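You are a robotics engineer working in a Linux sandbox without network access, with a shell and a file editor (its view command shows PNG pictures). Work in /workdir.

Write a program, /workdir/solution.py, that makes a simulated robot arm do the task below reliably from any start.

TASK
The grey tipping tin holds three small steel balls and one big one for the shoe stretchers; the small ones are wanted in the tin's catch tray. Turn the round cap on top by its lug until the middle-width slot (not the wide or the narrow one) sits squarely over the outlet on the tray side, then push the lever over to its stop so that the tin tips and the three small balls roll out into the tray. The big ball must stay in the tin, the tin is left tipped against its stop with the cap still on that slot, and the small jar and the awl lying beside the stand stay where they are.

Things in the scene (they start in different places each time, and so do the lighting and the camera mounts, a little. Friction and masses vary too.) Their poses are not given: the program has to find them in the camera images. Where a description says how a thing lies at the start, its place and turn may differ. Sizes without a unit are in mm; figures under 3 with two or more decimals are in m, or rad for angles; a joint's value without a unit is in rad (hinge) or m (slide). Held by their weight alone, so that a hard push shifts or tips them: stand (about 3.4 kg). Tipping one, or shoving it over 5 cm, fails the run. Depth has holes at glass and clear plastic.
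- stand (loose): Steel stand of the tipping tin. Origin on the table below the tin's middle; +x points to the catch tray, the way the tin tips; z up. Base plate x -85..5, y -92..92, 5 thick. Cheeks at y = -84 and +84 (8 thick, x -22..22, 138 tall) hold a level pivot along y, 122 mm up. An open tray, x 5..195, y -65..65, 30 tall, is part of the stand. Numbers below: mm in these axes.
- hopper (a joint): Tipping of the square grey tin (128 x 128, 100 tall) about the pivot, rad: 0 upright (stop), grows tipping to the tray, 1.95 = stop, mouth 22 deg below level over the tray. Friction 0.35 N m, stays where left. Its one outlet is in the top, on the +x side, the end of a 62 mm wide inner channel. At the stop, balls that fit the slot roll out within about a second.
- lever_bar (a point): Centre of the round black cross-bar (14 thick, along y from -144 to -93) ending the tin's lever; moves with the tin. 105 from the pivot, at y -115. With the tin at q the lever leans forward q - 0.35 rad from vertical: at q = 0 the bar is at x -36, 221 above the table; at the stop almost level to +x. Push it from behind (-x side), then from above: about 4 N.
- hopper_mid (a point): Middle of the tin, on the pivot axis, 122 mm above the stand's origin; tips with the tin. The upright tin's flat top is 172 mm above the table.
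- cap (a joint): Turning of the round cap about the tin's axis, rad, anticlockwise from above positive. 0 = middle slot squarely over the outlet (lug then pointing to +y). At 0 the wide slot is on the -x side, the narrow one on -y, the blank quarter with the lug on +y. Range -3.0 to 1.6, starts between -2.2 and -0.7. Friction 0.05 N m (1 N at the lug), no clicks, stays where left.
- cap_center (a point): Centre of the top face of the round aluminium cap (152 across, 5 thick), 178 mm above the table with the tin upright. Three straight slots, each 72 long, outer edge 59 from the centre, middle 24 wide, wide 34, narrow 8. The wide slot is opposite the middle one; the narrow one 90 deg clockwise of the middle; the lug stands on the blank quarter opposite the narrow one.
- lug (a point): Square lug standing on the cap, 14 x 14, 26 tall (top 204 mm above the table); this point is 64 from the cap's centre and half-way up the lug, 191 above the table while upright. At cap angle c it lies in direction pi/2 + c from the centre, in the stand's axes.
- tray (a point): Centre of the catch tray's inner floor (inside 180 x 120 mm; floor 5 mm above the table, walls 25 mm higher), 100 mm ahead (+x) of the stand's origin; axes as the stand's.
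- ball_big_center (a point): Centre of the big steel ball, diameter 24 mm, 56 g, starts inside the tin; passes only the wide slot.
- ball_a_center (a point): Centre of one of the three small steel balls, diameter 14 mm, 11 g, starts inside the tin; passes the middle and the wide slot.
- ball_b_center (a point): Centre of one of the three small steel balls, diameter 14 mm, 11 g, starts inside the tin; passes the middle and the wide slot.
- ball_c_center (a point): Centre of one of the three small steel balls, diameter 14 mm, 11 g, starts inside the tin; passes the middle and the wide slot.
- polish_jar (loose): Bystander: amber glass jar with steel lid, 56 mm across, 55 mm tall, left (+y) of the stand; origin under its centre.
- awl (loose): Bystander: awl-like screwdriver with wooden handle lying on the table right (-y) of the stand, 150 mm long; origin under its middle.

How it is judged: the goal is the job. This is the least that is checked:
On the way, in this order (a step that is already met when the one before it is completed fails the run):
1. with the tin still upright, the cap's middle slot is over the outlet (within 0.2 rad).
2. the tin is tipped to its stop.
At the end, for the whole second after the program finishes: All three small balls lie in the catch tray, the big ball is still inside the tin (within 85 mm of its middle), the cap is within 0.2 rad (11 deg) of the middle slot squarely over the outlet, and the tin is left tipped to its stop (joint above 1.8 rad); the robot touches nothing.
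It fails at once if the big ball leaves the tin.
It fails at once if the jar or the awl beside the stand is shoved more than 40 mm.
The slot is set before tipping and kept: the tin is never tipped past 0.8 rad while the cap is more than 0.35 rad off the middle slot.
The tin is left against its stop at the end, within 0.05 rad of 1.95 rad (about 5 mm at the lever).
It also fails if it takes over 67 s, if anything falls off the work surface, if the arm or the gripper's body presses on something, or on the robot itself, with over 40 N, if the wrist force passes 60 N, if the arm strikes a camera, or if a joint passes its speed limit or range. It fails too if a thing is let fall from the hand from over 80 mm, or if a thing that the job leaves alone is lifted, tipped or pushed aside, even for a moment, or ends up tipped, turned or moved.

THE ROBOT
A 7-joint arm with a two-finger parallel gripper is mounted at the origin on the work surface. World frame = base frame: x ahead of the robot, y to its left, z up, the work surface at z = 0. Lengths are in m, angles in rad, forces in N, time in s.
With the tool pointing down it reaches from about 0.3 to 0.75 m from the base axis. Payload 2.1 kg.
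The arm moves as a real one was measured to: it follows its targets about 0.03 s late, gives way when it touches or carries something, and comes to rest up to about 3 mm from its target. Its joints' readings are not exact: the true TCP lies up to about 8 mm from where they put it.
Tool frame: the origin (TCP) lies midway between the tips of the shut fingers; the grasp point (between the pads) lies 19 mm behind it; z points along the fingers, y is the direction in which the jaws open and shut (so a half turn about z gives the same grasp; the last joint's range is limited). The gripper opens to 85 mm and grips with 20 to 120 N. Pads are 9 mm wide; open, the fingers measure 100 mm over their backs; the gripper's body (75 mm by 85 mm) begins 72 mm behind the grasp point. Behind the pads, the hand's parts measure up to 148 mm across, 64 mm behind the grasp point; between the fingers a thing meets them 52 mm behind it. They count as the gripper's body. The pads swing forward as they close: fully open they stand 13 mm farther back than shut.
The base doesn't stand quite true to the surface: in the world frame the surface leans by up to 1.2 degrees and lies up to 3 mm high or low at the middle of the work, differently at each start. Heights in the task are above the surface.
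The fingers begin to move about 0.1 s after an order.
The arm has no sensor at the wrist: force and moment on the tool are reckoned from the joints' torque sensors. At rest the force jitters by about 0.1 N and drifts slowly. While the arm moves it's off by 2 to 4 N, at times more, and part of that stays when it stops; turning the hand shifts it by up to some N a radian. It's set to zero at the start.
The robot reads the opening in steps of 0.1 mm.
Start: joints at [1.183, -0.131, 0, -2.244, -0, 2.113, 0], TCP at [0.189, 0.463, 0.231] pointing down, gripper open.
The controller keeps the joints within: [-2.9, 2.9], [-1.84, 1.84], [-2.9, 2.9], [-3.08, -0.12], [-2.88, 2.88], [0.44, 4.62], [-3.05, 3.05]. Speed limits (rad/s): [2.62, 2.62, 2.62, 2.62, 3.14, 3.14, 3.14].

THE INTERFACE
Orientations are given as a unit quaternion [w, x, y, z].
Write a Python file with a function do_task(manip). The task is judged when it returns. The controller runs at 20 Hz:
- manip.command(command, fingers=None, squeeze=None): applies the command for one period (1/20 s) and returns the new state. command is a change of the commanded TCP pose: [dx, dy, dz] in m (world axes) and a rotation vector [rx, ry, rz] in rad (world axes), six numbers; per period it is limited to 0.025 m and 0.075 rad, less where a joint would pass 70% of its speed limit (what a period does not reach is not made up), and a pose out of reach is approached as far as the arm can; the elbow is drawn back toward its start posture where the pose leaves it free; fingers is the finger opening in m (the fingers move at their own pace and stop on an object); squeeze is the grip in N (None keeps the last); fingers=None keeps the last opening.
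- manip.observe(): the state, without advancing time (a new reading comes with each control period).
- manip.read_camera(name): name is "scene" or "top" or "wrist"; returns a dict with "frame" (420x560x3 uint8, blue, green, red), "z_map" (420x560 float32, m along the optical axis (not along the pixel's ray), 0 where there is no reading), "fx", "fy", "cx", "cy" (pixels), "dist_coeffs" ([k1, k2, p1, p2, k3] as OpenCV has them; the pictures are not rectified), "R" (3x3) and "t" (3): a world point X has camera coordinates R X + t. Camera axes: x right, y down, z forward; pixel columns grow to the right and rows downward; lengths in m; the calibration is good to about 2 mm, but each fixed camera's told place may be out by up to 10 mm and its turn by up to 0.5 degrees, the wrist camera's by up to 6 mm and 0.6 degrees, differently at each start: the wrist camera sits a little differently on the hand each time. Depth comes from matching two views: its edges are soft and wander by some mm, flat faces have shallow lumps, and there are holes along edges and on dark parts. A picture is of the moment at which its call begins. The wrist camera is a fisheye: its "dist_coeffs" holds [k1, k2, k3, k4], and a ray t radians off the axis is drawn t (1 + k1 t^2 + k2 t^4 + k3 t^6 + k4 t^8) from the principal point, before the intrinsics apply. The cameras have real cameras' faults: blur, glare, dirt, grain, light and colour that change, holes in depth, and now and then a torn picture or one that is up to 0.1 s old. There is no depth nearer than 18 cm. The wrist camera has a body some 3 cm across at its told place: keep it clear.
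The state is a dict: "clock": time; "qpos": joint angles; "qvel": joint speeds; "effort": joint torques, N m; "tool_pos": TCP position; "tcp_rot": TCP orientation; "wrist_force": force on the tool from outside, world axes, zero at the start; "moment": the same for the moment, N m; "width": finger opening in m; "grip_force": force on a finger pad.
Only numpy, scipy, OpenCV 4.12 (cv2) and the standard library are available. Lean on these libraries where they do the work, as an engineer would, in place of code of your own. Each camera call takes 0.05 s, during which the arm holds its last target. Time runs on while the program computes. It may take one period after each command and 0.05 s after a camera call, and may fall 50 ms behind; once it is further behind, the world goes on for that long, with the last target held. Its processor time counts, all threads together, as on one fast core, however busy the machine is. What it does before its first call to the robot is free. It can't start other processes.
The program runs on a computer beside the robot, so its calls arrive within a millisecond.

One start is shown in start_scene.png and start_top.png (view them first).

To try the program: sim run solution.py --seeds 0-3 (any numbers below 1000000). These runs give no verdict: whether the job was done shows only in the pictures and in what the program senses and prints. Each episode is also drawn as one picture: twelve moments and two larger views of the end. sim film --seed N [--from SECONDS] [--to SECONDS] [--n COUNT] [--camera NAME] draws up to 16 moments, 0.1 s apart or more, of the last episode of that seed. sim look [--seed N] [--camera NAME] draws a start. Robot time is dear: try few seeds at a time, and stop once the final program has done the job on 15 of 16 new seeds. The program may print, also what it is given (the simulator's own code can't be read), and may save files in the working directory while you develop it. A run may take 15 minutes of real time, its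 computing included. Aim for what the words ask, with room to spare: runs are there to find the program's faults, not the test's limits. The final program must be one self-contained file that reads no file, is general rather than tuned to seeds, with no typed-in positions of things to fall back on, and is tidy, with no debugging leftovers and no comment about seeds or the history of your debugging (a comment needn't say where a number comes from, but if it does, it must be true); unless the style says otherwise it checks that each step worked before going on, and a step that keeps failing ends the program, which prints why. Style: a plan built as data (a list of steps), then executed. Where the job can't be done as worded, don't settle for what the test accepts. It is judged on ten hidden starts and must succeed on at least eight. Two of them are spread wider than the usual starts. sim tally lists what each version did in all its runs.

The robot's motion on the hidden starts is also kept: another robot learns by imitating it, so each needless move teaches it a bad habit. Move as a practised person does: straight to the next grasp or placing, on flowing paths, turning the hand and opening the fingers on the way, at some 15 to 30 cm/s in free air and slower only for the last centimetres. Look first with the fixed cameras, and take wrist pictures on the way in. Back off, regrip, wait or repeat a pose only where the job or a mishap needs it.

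View /workdir/start_scene.png

View /workdir/start_top.png

```bash
cd /workdir; ls -la; sim --help; sim run --help; sim look --help; sim film --help; nproc; python3 -c "import numpy, scipy, cv2; print(numpy.__version__, scipy.__version__, cv2.__version__)"
```

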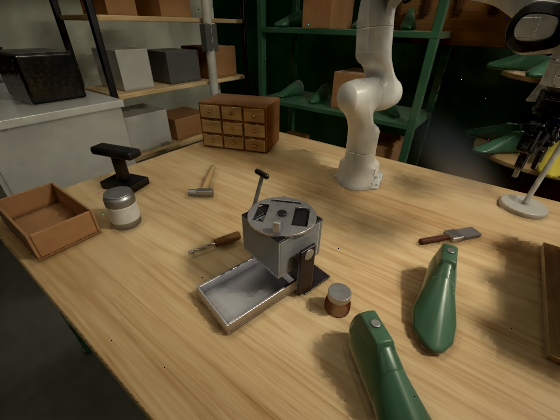

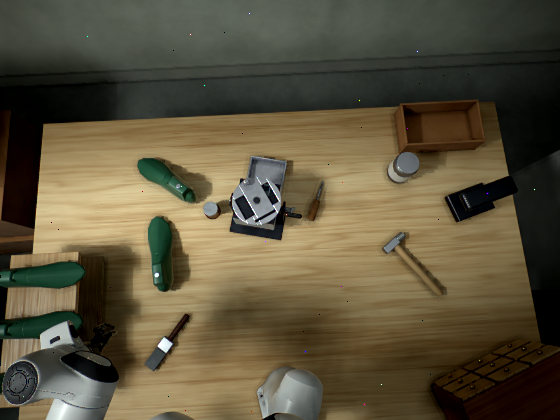

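```text
total 540
drwxr-xr-x  3 agent agent   4096 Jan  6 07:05 .
drwxr-xr-x 23 root  root    4096 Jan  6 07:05 ..
drwxr-xr-x  2 agent agent   4096 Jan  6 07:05 pics
-rw-r--r--  1 agent agent 288557 Jan  1  1970 start_scene.png
-rw-r--r--  1 agent agent 249005 Jan  1  1970 start_top.png
usage: sim [-h] {run,look,film,tally} ...

positional arguments:
  {run,look,film,tally}

options:
  -h, --help            show this help message and exit
usage: sim run [-h] [--seeds SEEDS] [--film] program

positional arguments:
  program

options:
  -h, --help     show this help message and exit
  --seeds SEEDS
  --film
usage: sim look [-h] [--seed SEED] [--camera CAMERA]

options:
  -h, --help       show this help message and exit
  --seed SEED
  --camera CAMERA
usage: sim film [-h] [--seed SEED] [--from START] [--to STOP] [--n N]
                [--camera CAMERA]

options:
  -h, --help       show this help message and exit
  --seed SEED
  --from START
  --to STOP
  --n N
  --camera CAMERA
4
2.3.5 1.16.1 4.12.0
```

```bash
cd /workdir; mkdir -p dev data; cat > dev/cap.py <<'E'
import pickle, time, os, numpy as np
def do_task(manip):
    d={'s':manip.observe()}
    for n in ['top','scene','wrist']:
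        d[n]=[manip.read_camera(n) for _ in range(3)]
    k=len([f for f in os.listdir('data') if f.startswith('cap')])
    pickle.dump(d,open('data/cap%d.pkl'%k,'wb'))
    if k==0:
        print(d['s'])
        for n in ['top','scene','wrist']:
            print(n,{a:b for a,b in d[n][0].items() if a not in('frame','z_map')})
E
sim run dev/cap.py --seeds 0-7; ls data pics; sim tally
```

```text
seed 0: ran (1.75 s)
  peaks (forces smoothed over 0.04 s; joint_speed as a share of its limit): {'wrist_N': 0.02, 'joint_speed': 0.0}
seed 1: ran (1.75 s)
  peaks (forces smoothed over 0.04 s; joint_speed as a share of its limit): {'wrist_N': 0.04, 'joint_speed': 0.0}
seed 2: ran (1.75 s)
  peaks (forces smoothed over 0.04 s; joint_speed as a share of its limit): {'wrist_N': 0.04, 'joint_speed': 0.0}
  printed:
    {'clock': 0.0, 'qpos': array([ 1.18282473e+00, -1.32026480e-01,  2.09254540e-08, -2.24631064e+00,
           -7.52550270e-05,  2.11307622e+00,  4.79182297e-07]), 'qvel': array([ 0.00113529,  0.00083513,  0.00142323, -0.00099314,  0.00120861,
            0.00030099,  0.00025496]), 'effort': array([ 2.67160054e-02, -2.69123081e+01, -1.25301023e-01,  2.39825829e+01,
            6.85723742e-01,  2.62419063e+00,  7.90141062e-02]), 'tool_pos': array([0.18885054, 0.46205053, 0.23061522]), 'tcp_rot': array([ 3.63479897e-04,  8.30143203e-01,  5.57549905e-01, -4.83423856e-04]), 'wrist_force': array([0., 0., 0.]), 'moment': array([ 0.0005829 ,  0.00304101, -0.00165625]), 'grip_force': 0.0, 'width': 0.085407}
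    top {'fx': 375.685625, 'fy': 375.685625, 'cx': 279.924375, 'cy': 211.04, 'dist_coeffs': array([0., 0., 0., 0., 0.]), 'R': array([[ 0.01361853, -0.99982002,  0.01320851],
           [-0.97904412, -0.01601758, -0.20301737],
           [ 0.20319239, -0.01016692, -0.97908605]]), 't': array([-0.03010287,  0.56466162,  1.20428752])}
    scene {'fx': 286.9611111111111, 'fy': 286.9611111111111, 'cx': 279.5, 'cy': 209.5, 'dist_coeffs': array([-0.0058,  0.0002,  0.    ,  0.    ,  0.    ]), 'R': array([[-0.61959124,  0.7848645 , -0.00971634],
           [ 0.43501363,  0.33305405, -0.83656329],
           [-0.65335276, -0.52255403, -0.54778413]]), 't': array([ 0.35207994, -0.12082242,  1.159508  ])}
    wrist {'fx': 189.95666666666668, 'fy': 169.06166666666667, 'cx': 279.3308333333334, 'cy': 213.37916666666666, 'dist_coeffs': array([-0.01477, -0.03108,  0.00975, -0.00104]), 'R': array([[-9.25485862e-01,  3.78782153e-01, -2.02925056e-05],
           [ 3.67646062e-01,  8.98289723e-01,  2.40649013e-01],
           [ 9.11717799e-02,  2.22709799e-01, -9.70612205e-01]]), 't': array([ 0.00059974, -0.51586969,  0.28479357])}
seed 3: ran (1.75 s)
  peaks (forces smoothed over 0.04 s; joint_speed as a share of its limit): {'wrist_N': 0.03, 'joint_speed': 0.0}
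seed 4: ran (1.75 s)
  peaks (forces smoothed over 0.04 s; joint_speed as a share of its limit): {'wrist_N': 0.03, 'joint_speed': 0.0}
seed 5: ran (1.75 s)
  peaks (forces smoothed over 0.04 s; joint_speed as a share of its limit): {'wrist_N': 0.03, 'joint_speed': 0.0}
seed 6: ran (1.75 s)
  peaks (forces smoothed over 0.04 s; joint_speed as a share of its limit): {'wrist_N': 0.03, 'joint_speed': 0.0}
seed 7: ran (1.75 s)
  peaks (forces smoothed over 0.04 s; joint_speed as a share of its limit): {'wrist_N': 0.04, 'joint_speed': 0.0}
8 run
data:
cap0.pkl
cap1.pkl
cap2.pkl
cap3.pkl
cap4.pkl
cap5.pkl
cap6.pkl
cap7.pkl

pics:
version 1, dev/cap.py: 8 runs, on seeds 0-7; peak wrist force 0 N, highest fall 0 mm, largest shift of a thing to be left alone 0 mm
The program as it stands hasn't run.
```

```bash
cd /workdir; cat > dev/v.py <<'E'
import pickle, numpy as np, cv2
rows=[]
def cloud(c):
    z=c['z_map'];v,u=np.indices(z.shape)
    P=np.stack([(u-c['cx'])/c['fx']*z,(v-c['cy'])/c['fy']*z,z],-1)
    return (P-c['t'])@c['R']
full=[]
for k in range(8):
    d=pickle.load(open(f'data/cap{k}.pkl','rb'))
    row=[]
    full.append(d['top'][0]['frame'])
    for n in ['top','scene']:
        c=d[n][0];P=cloud(c)
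        m=(abs(P[...,2]-.178)<.012)&(P[...,0]>.3)&(P[...,0]<.8)&(abs(P[...,1])<.3)&(c['z_map']>0)
        v,u=np.nonzero(m);u,v=int(np.median(u)),int(np.median(v))
        print(k,n,np.median(P[m],0),-c['R'].T@c['t'])
        h=55
        row.append(cv2.resize(c['frame'][v-h:v+h,u-h:u+h],(440,440),interpolation=cv2.INTER_CUBIC))
        Z=cv2.applyColorMap(np.clip(P[...,2]/.23*255,0,255).astype('u1'),cv2.COLORMAP_TURBO);Z[c['z_map']==0]=255
        row.append(cv2.resize(Z[v-h:v+h,u-h:u+h],(440,440),interpolation=cv2.INTER_NEAREST))
    rows.append(np.hstack(row))
cv2.imwrite('pics/a.png',np.vstack(rows[:4]));cv2.imwrite('pics/b.png',np.vstack(rows[4:]))
cv2.imwrite('pics/c.png',np.vstack([np.hstack(full[:3]),np.hstack(full[3:6]),np.hstack(full[6:]+[d['wrist'][0]['frame']])]))
E
python3 dev/v.py
```

View /workdir/pics/a.png

View /workdir/pics/b.png

View /workdir/pics/c.png

```text
0 top [ 0.51745898 -0.10814553  0.18047892] [ 0.30853653 -0.00880905  1.29413484]
0 scene [ 0.52562904 -0.08824736  0.16783583] [1.0282728  0.36981094 0.53750541]
1 top [ 0.60653516 -0.07990224  0.18058152] [ 0.30000694 -0.0148313   1.28869637]
1 scene [ 0.61898769 -0.06361165  0.17328646] [1.02002263 0.35959595 0.54216178]
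2 top [0.49638427 0.04940137 0.1818001 ] [ 0.32104774 -0.03210927  1.27029298]
2 scene [0.50269717 0.05431677 0.18627012] [1.01232954 0.36167827 0.55591601]
3 top [0.45844665 0.19588709 0.17293542] [ 0.31948348 -0.00447414  1.2891805 ]
3 scene [0.48254162 0.18637282 0.17092741] [1.02496802 0.34814808 0.49842593]
4 top [ 0.61156944 -0.04493623  0.18065517] [ 0.35388584 -0.02481416  1.28639322]
4 scene [ 0.63251841 -0.03193184  0.17877879] [1.02243812 0.36353444 0.53800289]
5 top [0.53823596 0.17766444 0.1775122 ] [ 0.31065618 -0.01727214  1.27536112]
5 scene [0.5548033  0.1863376  0.18069251] [1.02056768 0.34895808 0.53864175]
6 top [0.5256209  0.12859871 0.17323208] [ 0.31519573 -0.01501645  1.29290124]
6 scene [0.55185298 0.13575216 0.18593487] [1.03410552 0.38844344 0.53140169]
7 top [0.54667692 0.17988585 0.18400123] [ 0.28204513 -0.03805464  1.26947843]
7 scene [0.56907227 0.19376057 0.18358819] [1.00048322 0.34561559 0.51933067]
```

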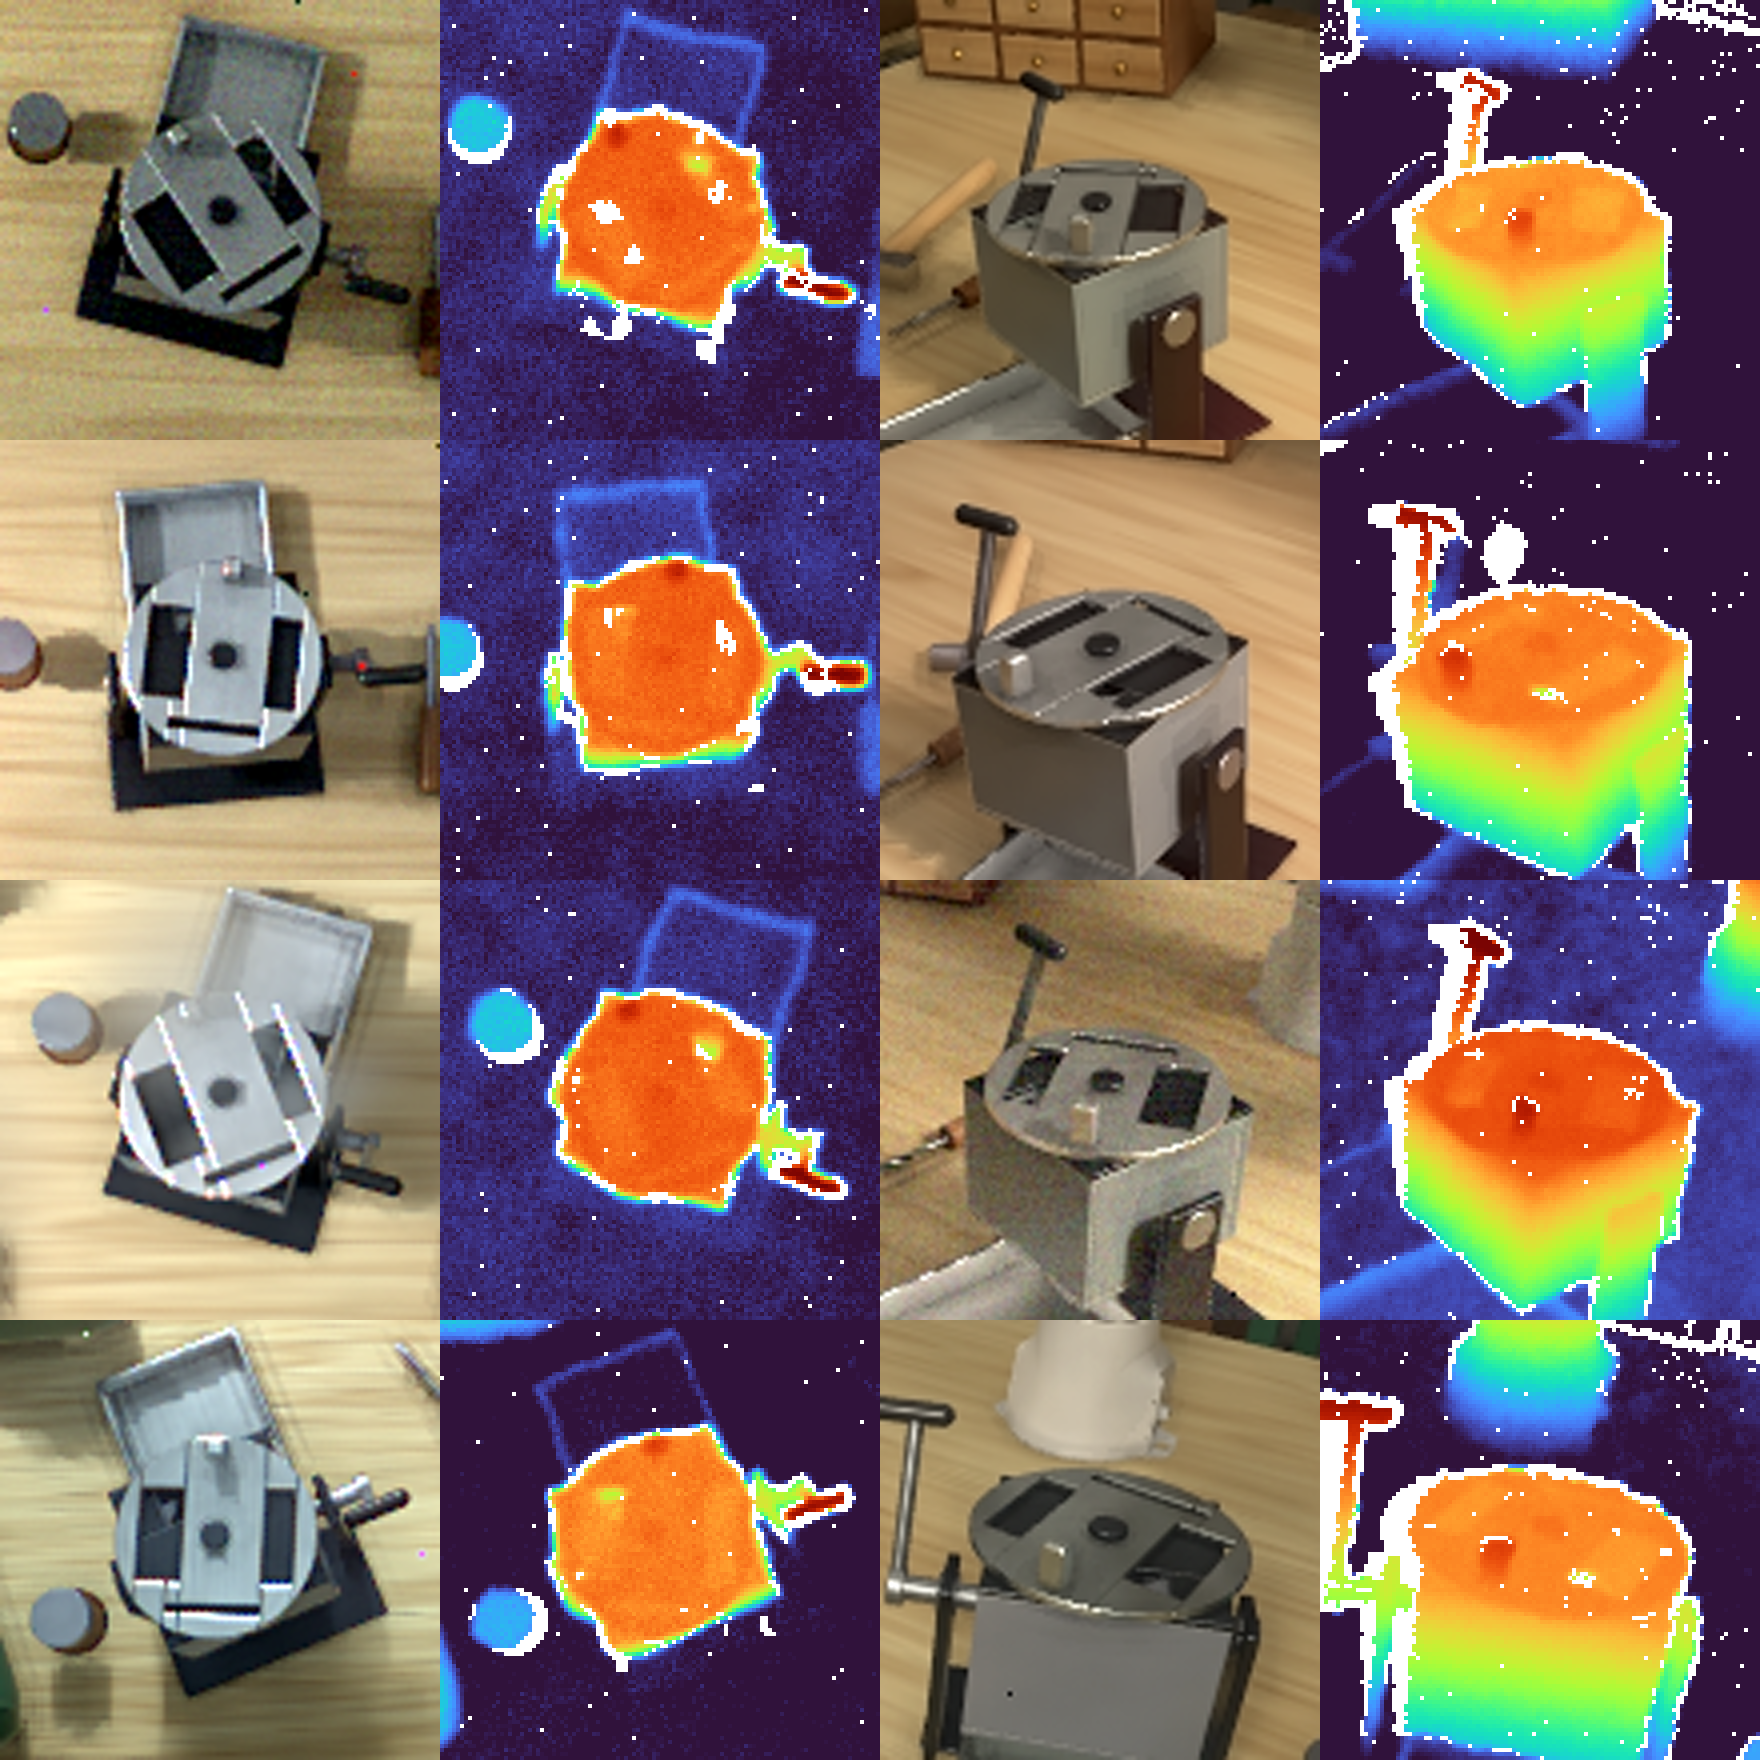

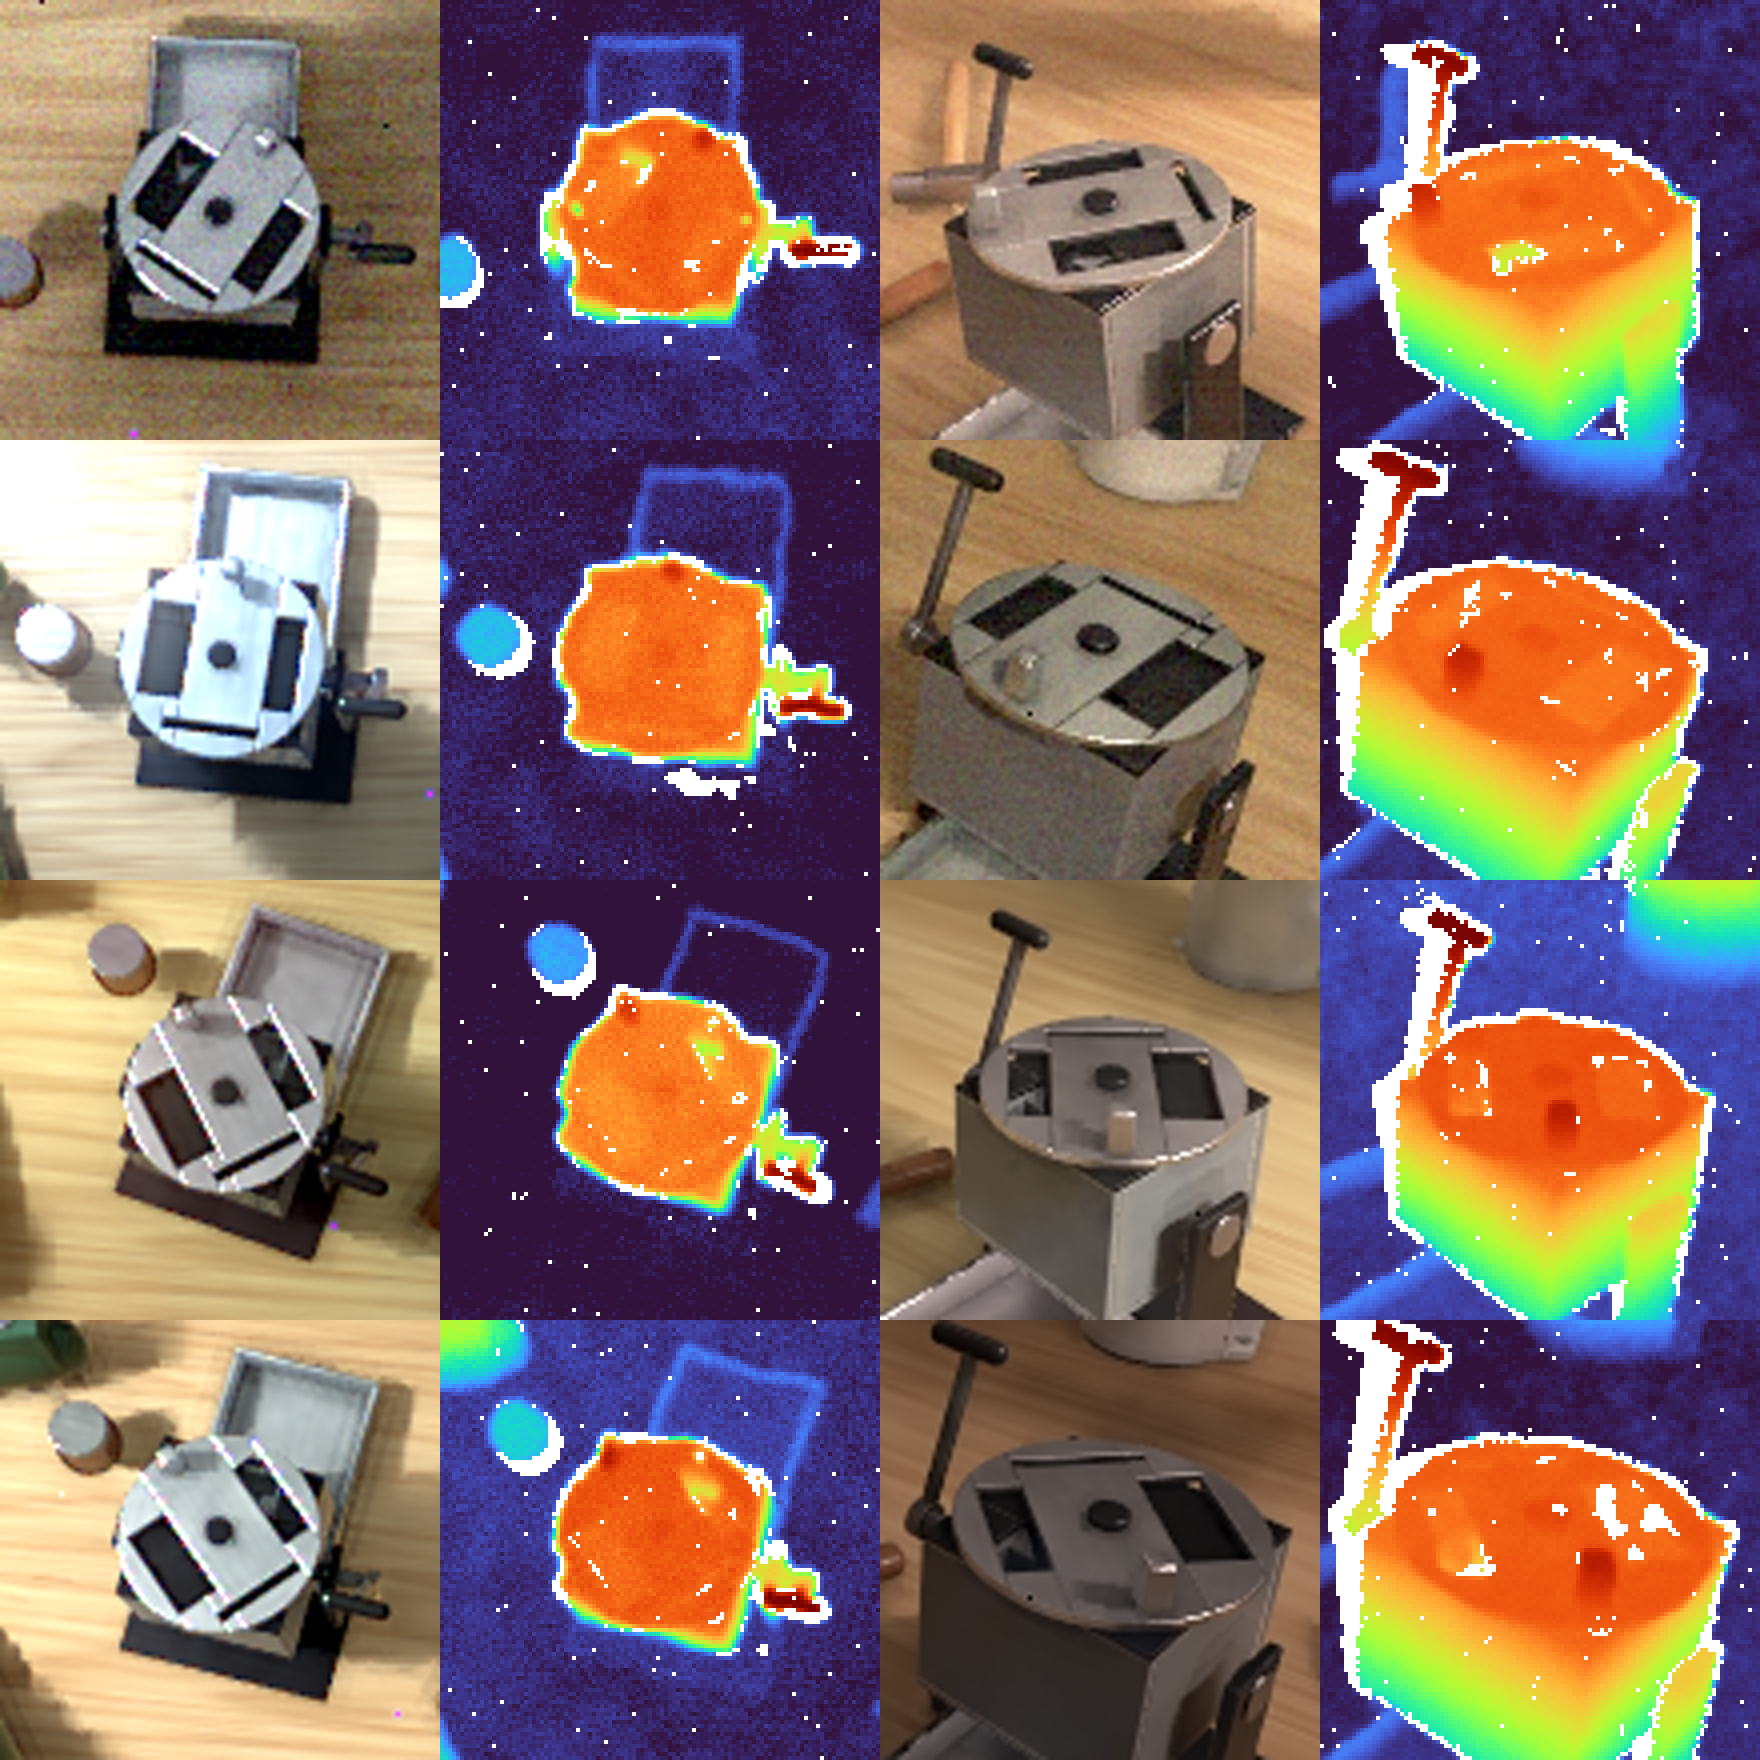

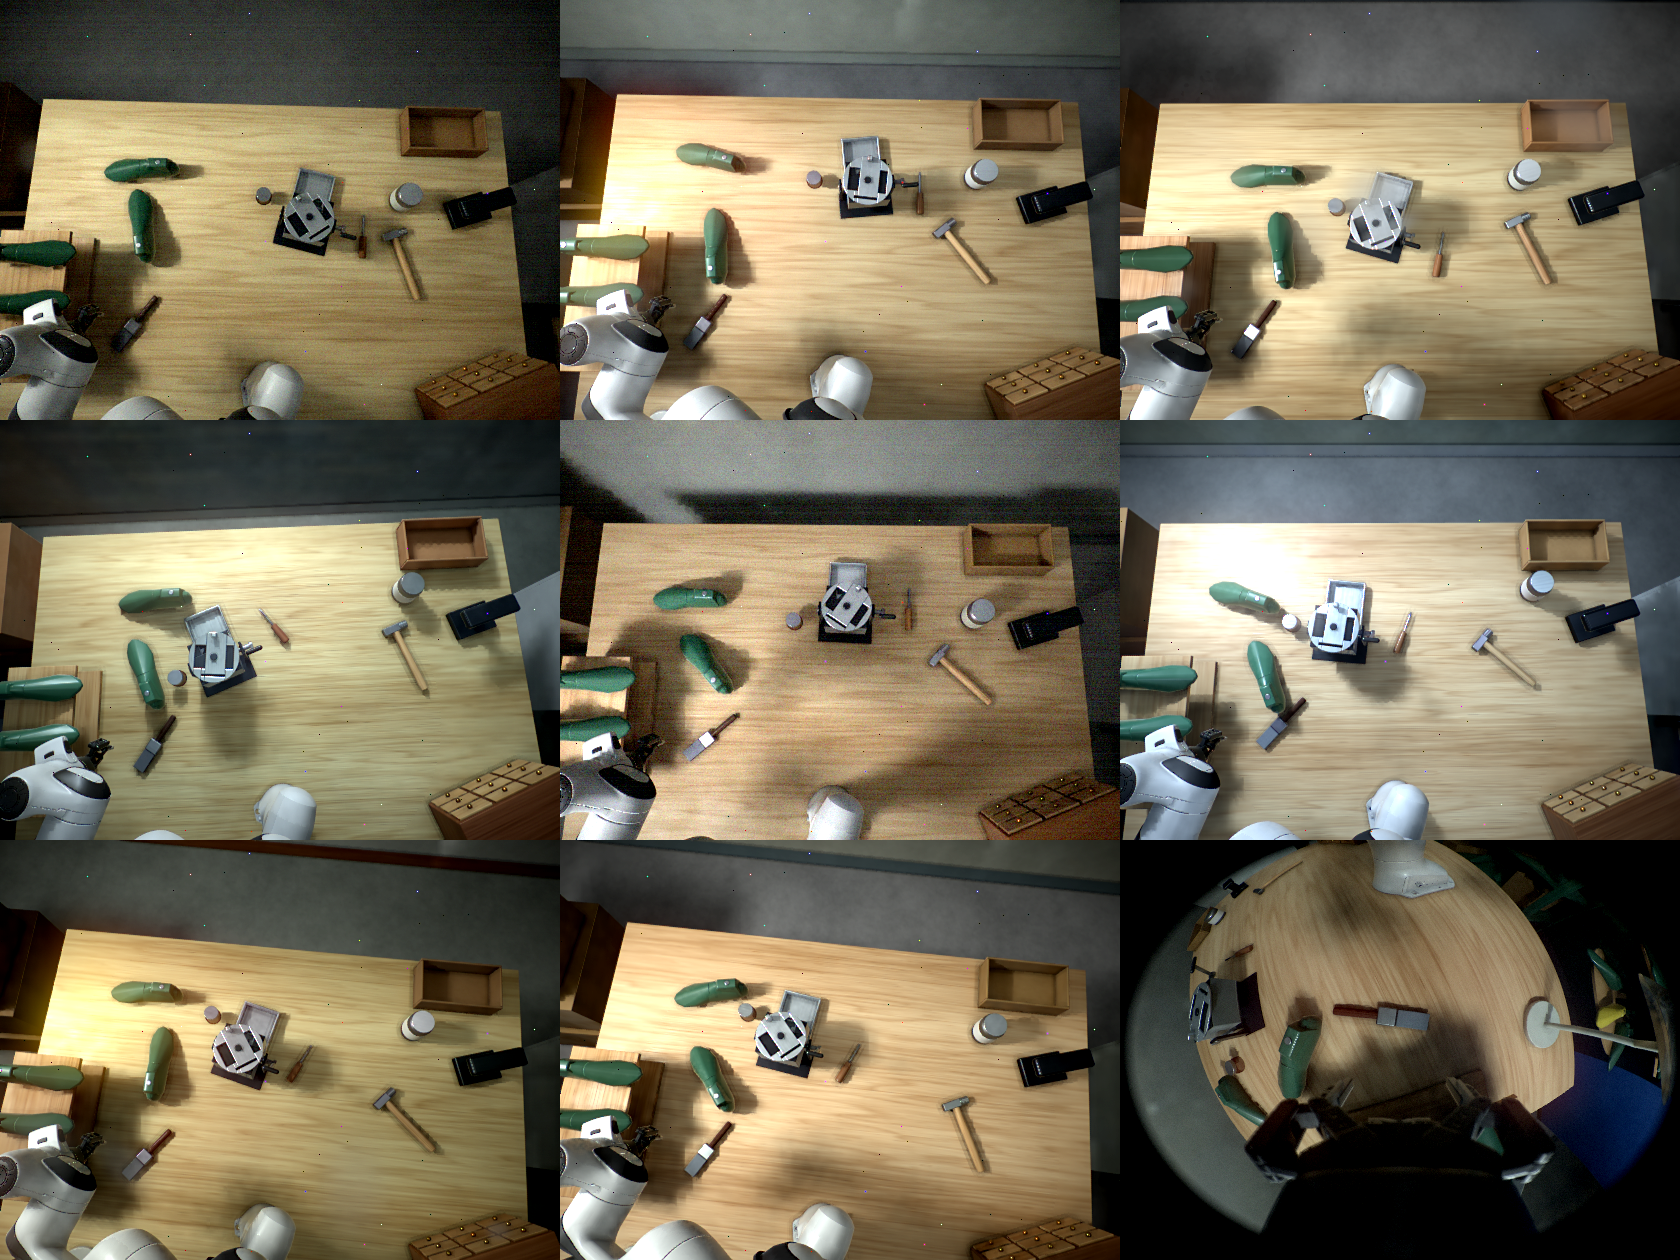

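```bash
cd /workdir; cat > dev/v2.py <<'E'
import pickle, numpy as np, cv2
from scipy.spatial.transform import Rotation as Rot
rows=[]
for k in range(8):
    d=pickle.load(open(f'data/cap{k}.pkl','rb'));s=d['s'];c=d['wrist'][0]
    R=Rot.from_quat(s['tcp_rot'],scalar_first=True).as_matrix()
    print(k,R.T@(-c['R'].T@c['t']-s['tool_pos']),Rot.from_matrix(c['R']@R).as_rotvec(),c['fx'],c['cx'],c['cy'])
    f=np.mean([w['frame'] for w in d['wrist']],0)
    f=(255*(f/255)**.5).astype('u1')
    rows.append(cv2.resize(f[215:315,170:390],None,fx=4,fy=4,interpolation=cv2.INTER_CUBIC))
cv2.imwrite('pics/a.png',np.vstack([np.hstack(rows[i:i+2]) for i in range(0,8,2)]))
z=c['z_map'];Z=cv2.applyColorMap(np.clip(z/.6*255,0,255).astype('u1'),cv2.COLORMAP_TURBO);Z[z==0]=255
cv2.imwrite('pics/b.png',np.hstack([f,Z]))
E
python3 dev/v2.py
```

View /workdir/pics/a.png

View /workdir/pics/b.png

```text
0 [-0.06718601  0.00080391 -0.16987136] [ 0.19174445 -0.19170956  1.56172948] 189.95666666666668 279.3308333333334 213.37916666666666
1 [-0.06718691  0.00079272 -0.16987561] [ 0.19174737 -0.19170873  1.56173471] 189.95666666666668 279.3308333333334 213.37916666666666
2 [-0.06718318  0.00078911 -0.16987835] [ 0.19174695 -0.19171139  1.56173525] 189.95666666666668 279.3308333333334 213.37916666666666
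3 [-0.0671842   0.00079818 -0.16987475] [ 0.1917476  -0.19171104  1.56173222] 189.95666666666668 279.3308333333334 213.37916666666666
4 [-0.0671856   0.00079553 -0.16987392] [ 0.19174335 -0.19170977  1.561733  ] 189.95666666666668 279.3308333333334 213.37916666666666
5 [-0.06718485  0.00079647 -0.16987479] [ 0.19175013 -0.19171194  1.56172969] 189.95666666666668 279.3308333333334 213.37916666666666
6 [-0.0671834   0.00080127 -0.16987326] [ 0.1917469  -0.19170942  1.56172987] 189.95666666666668 279.3308333333334 213.37916666666666
7 [-0.06718659  0.00080694 -0.16986932] [ 0.19175121 -0.19171441  1.56173422] 189.95666666666668 279.3308333333334 213.37916666666666
```

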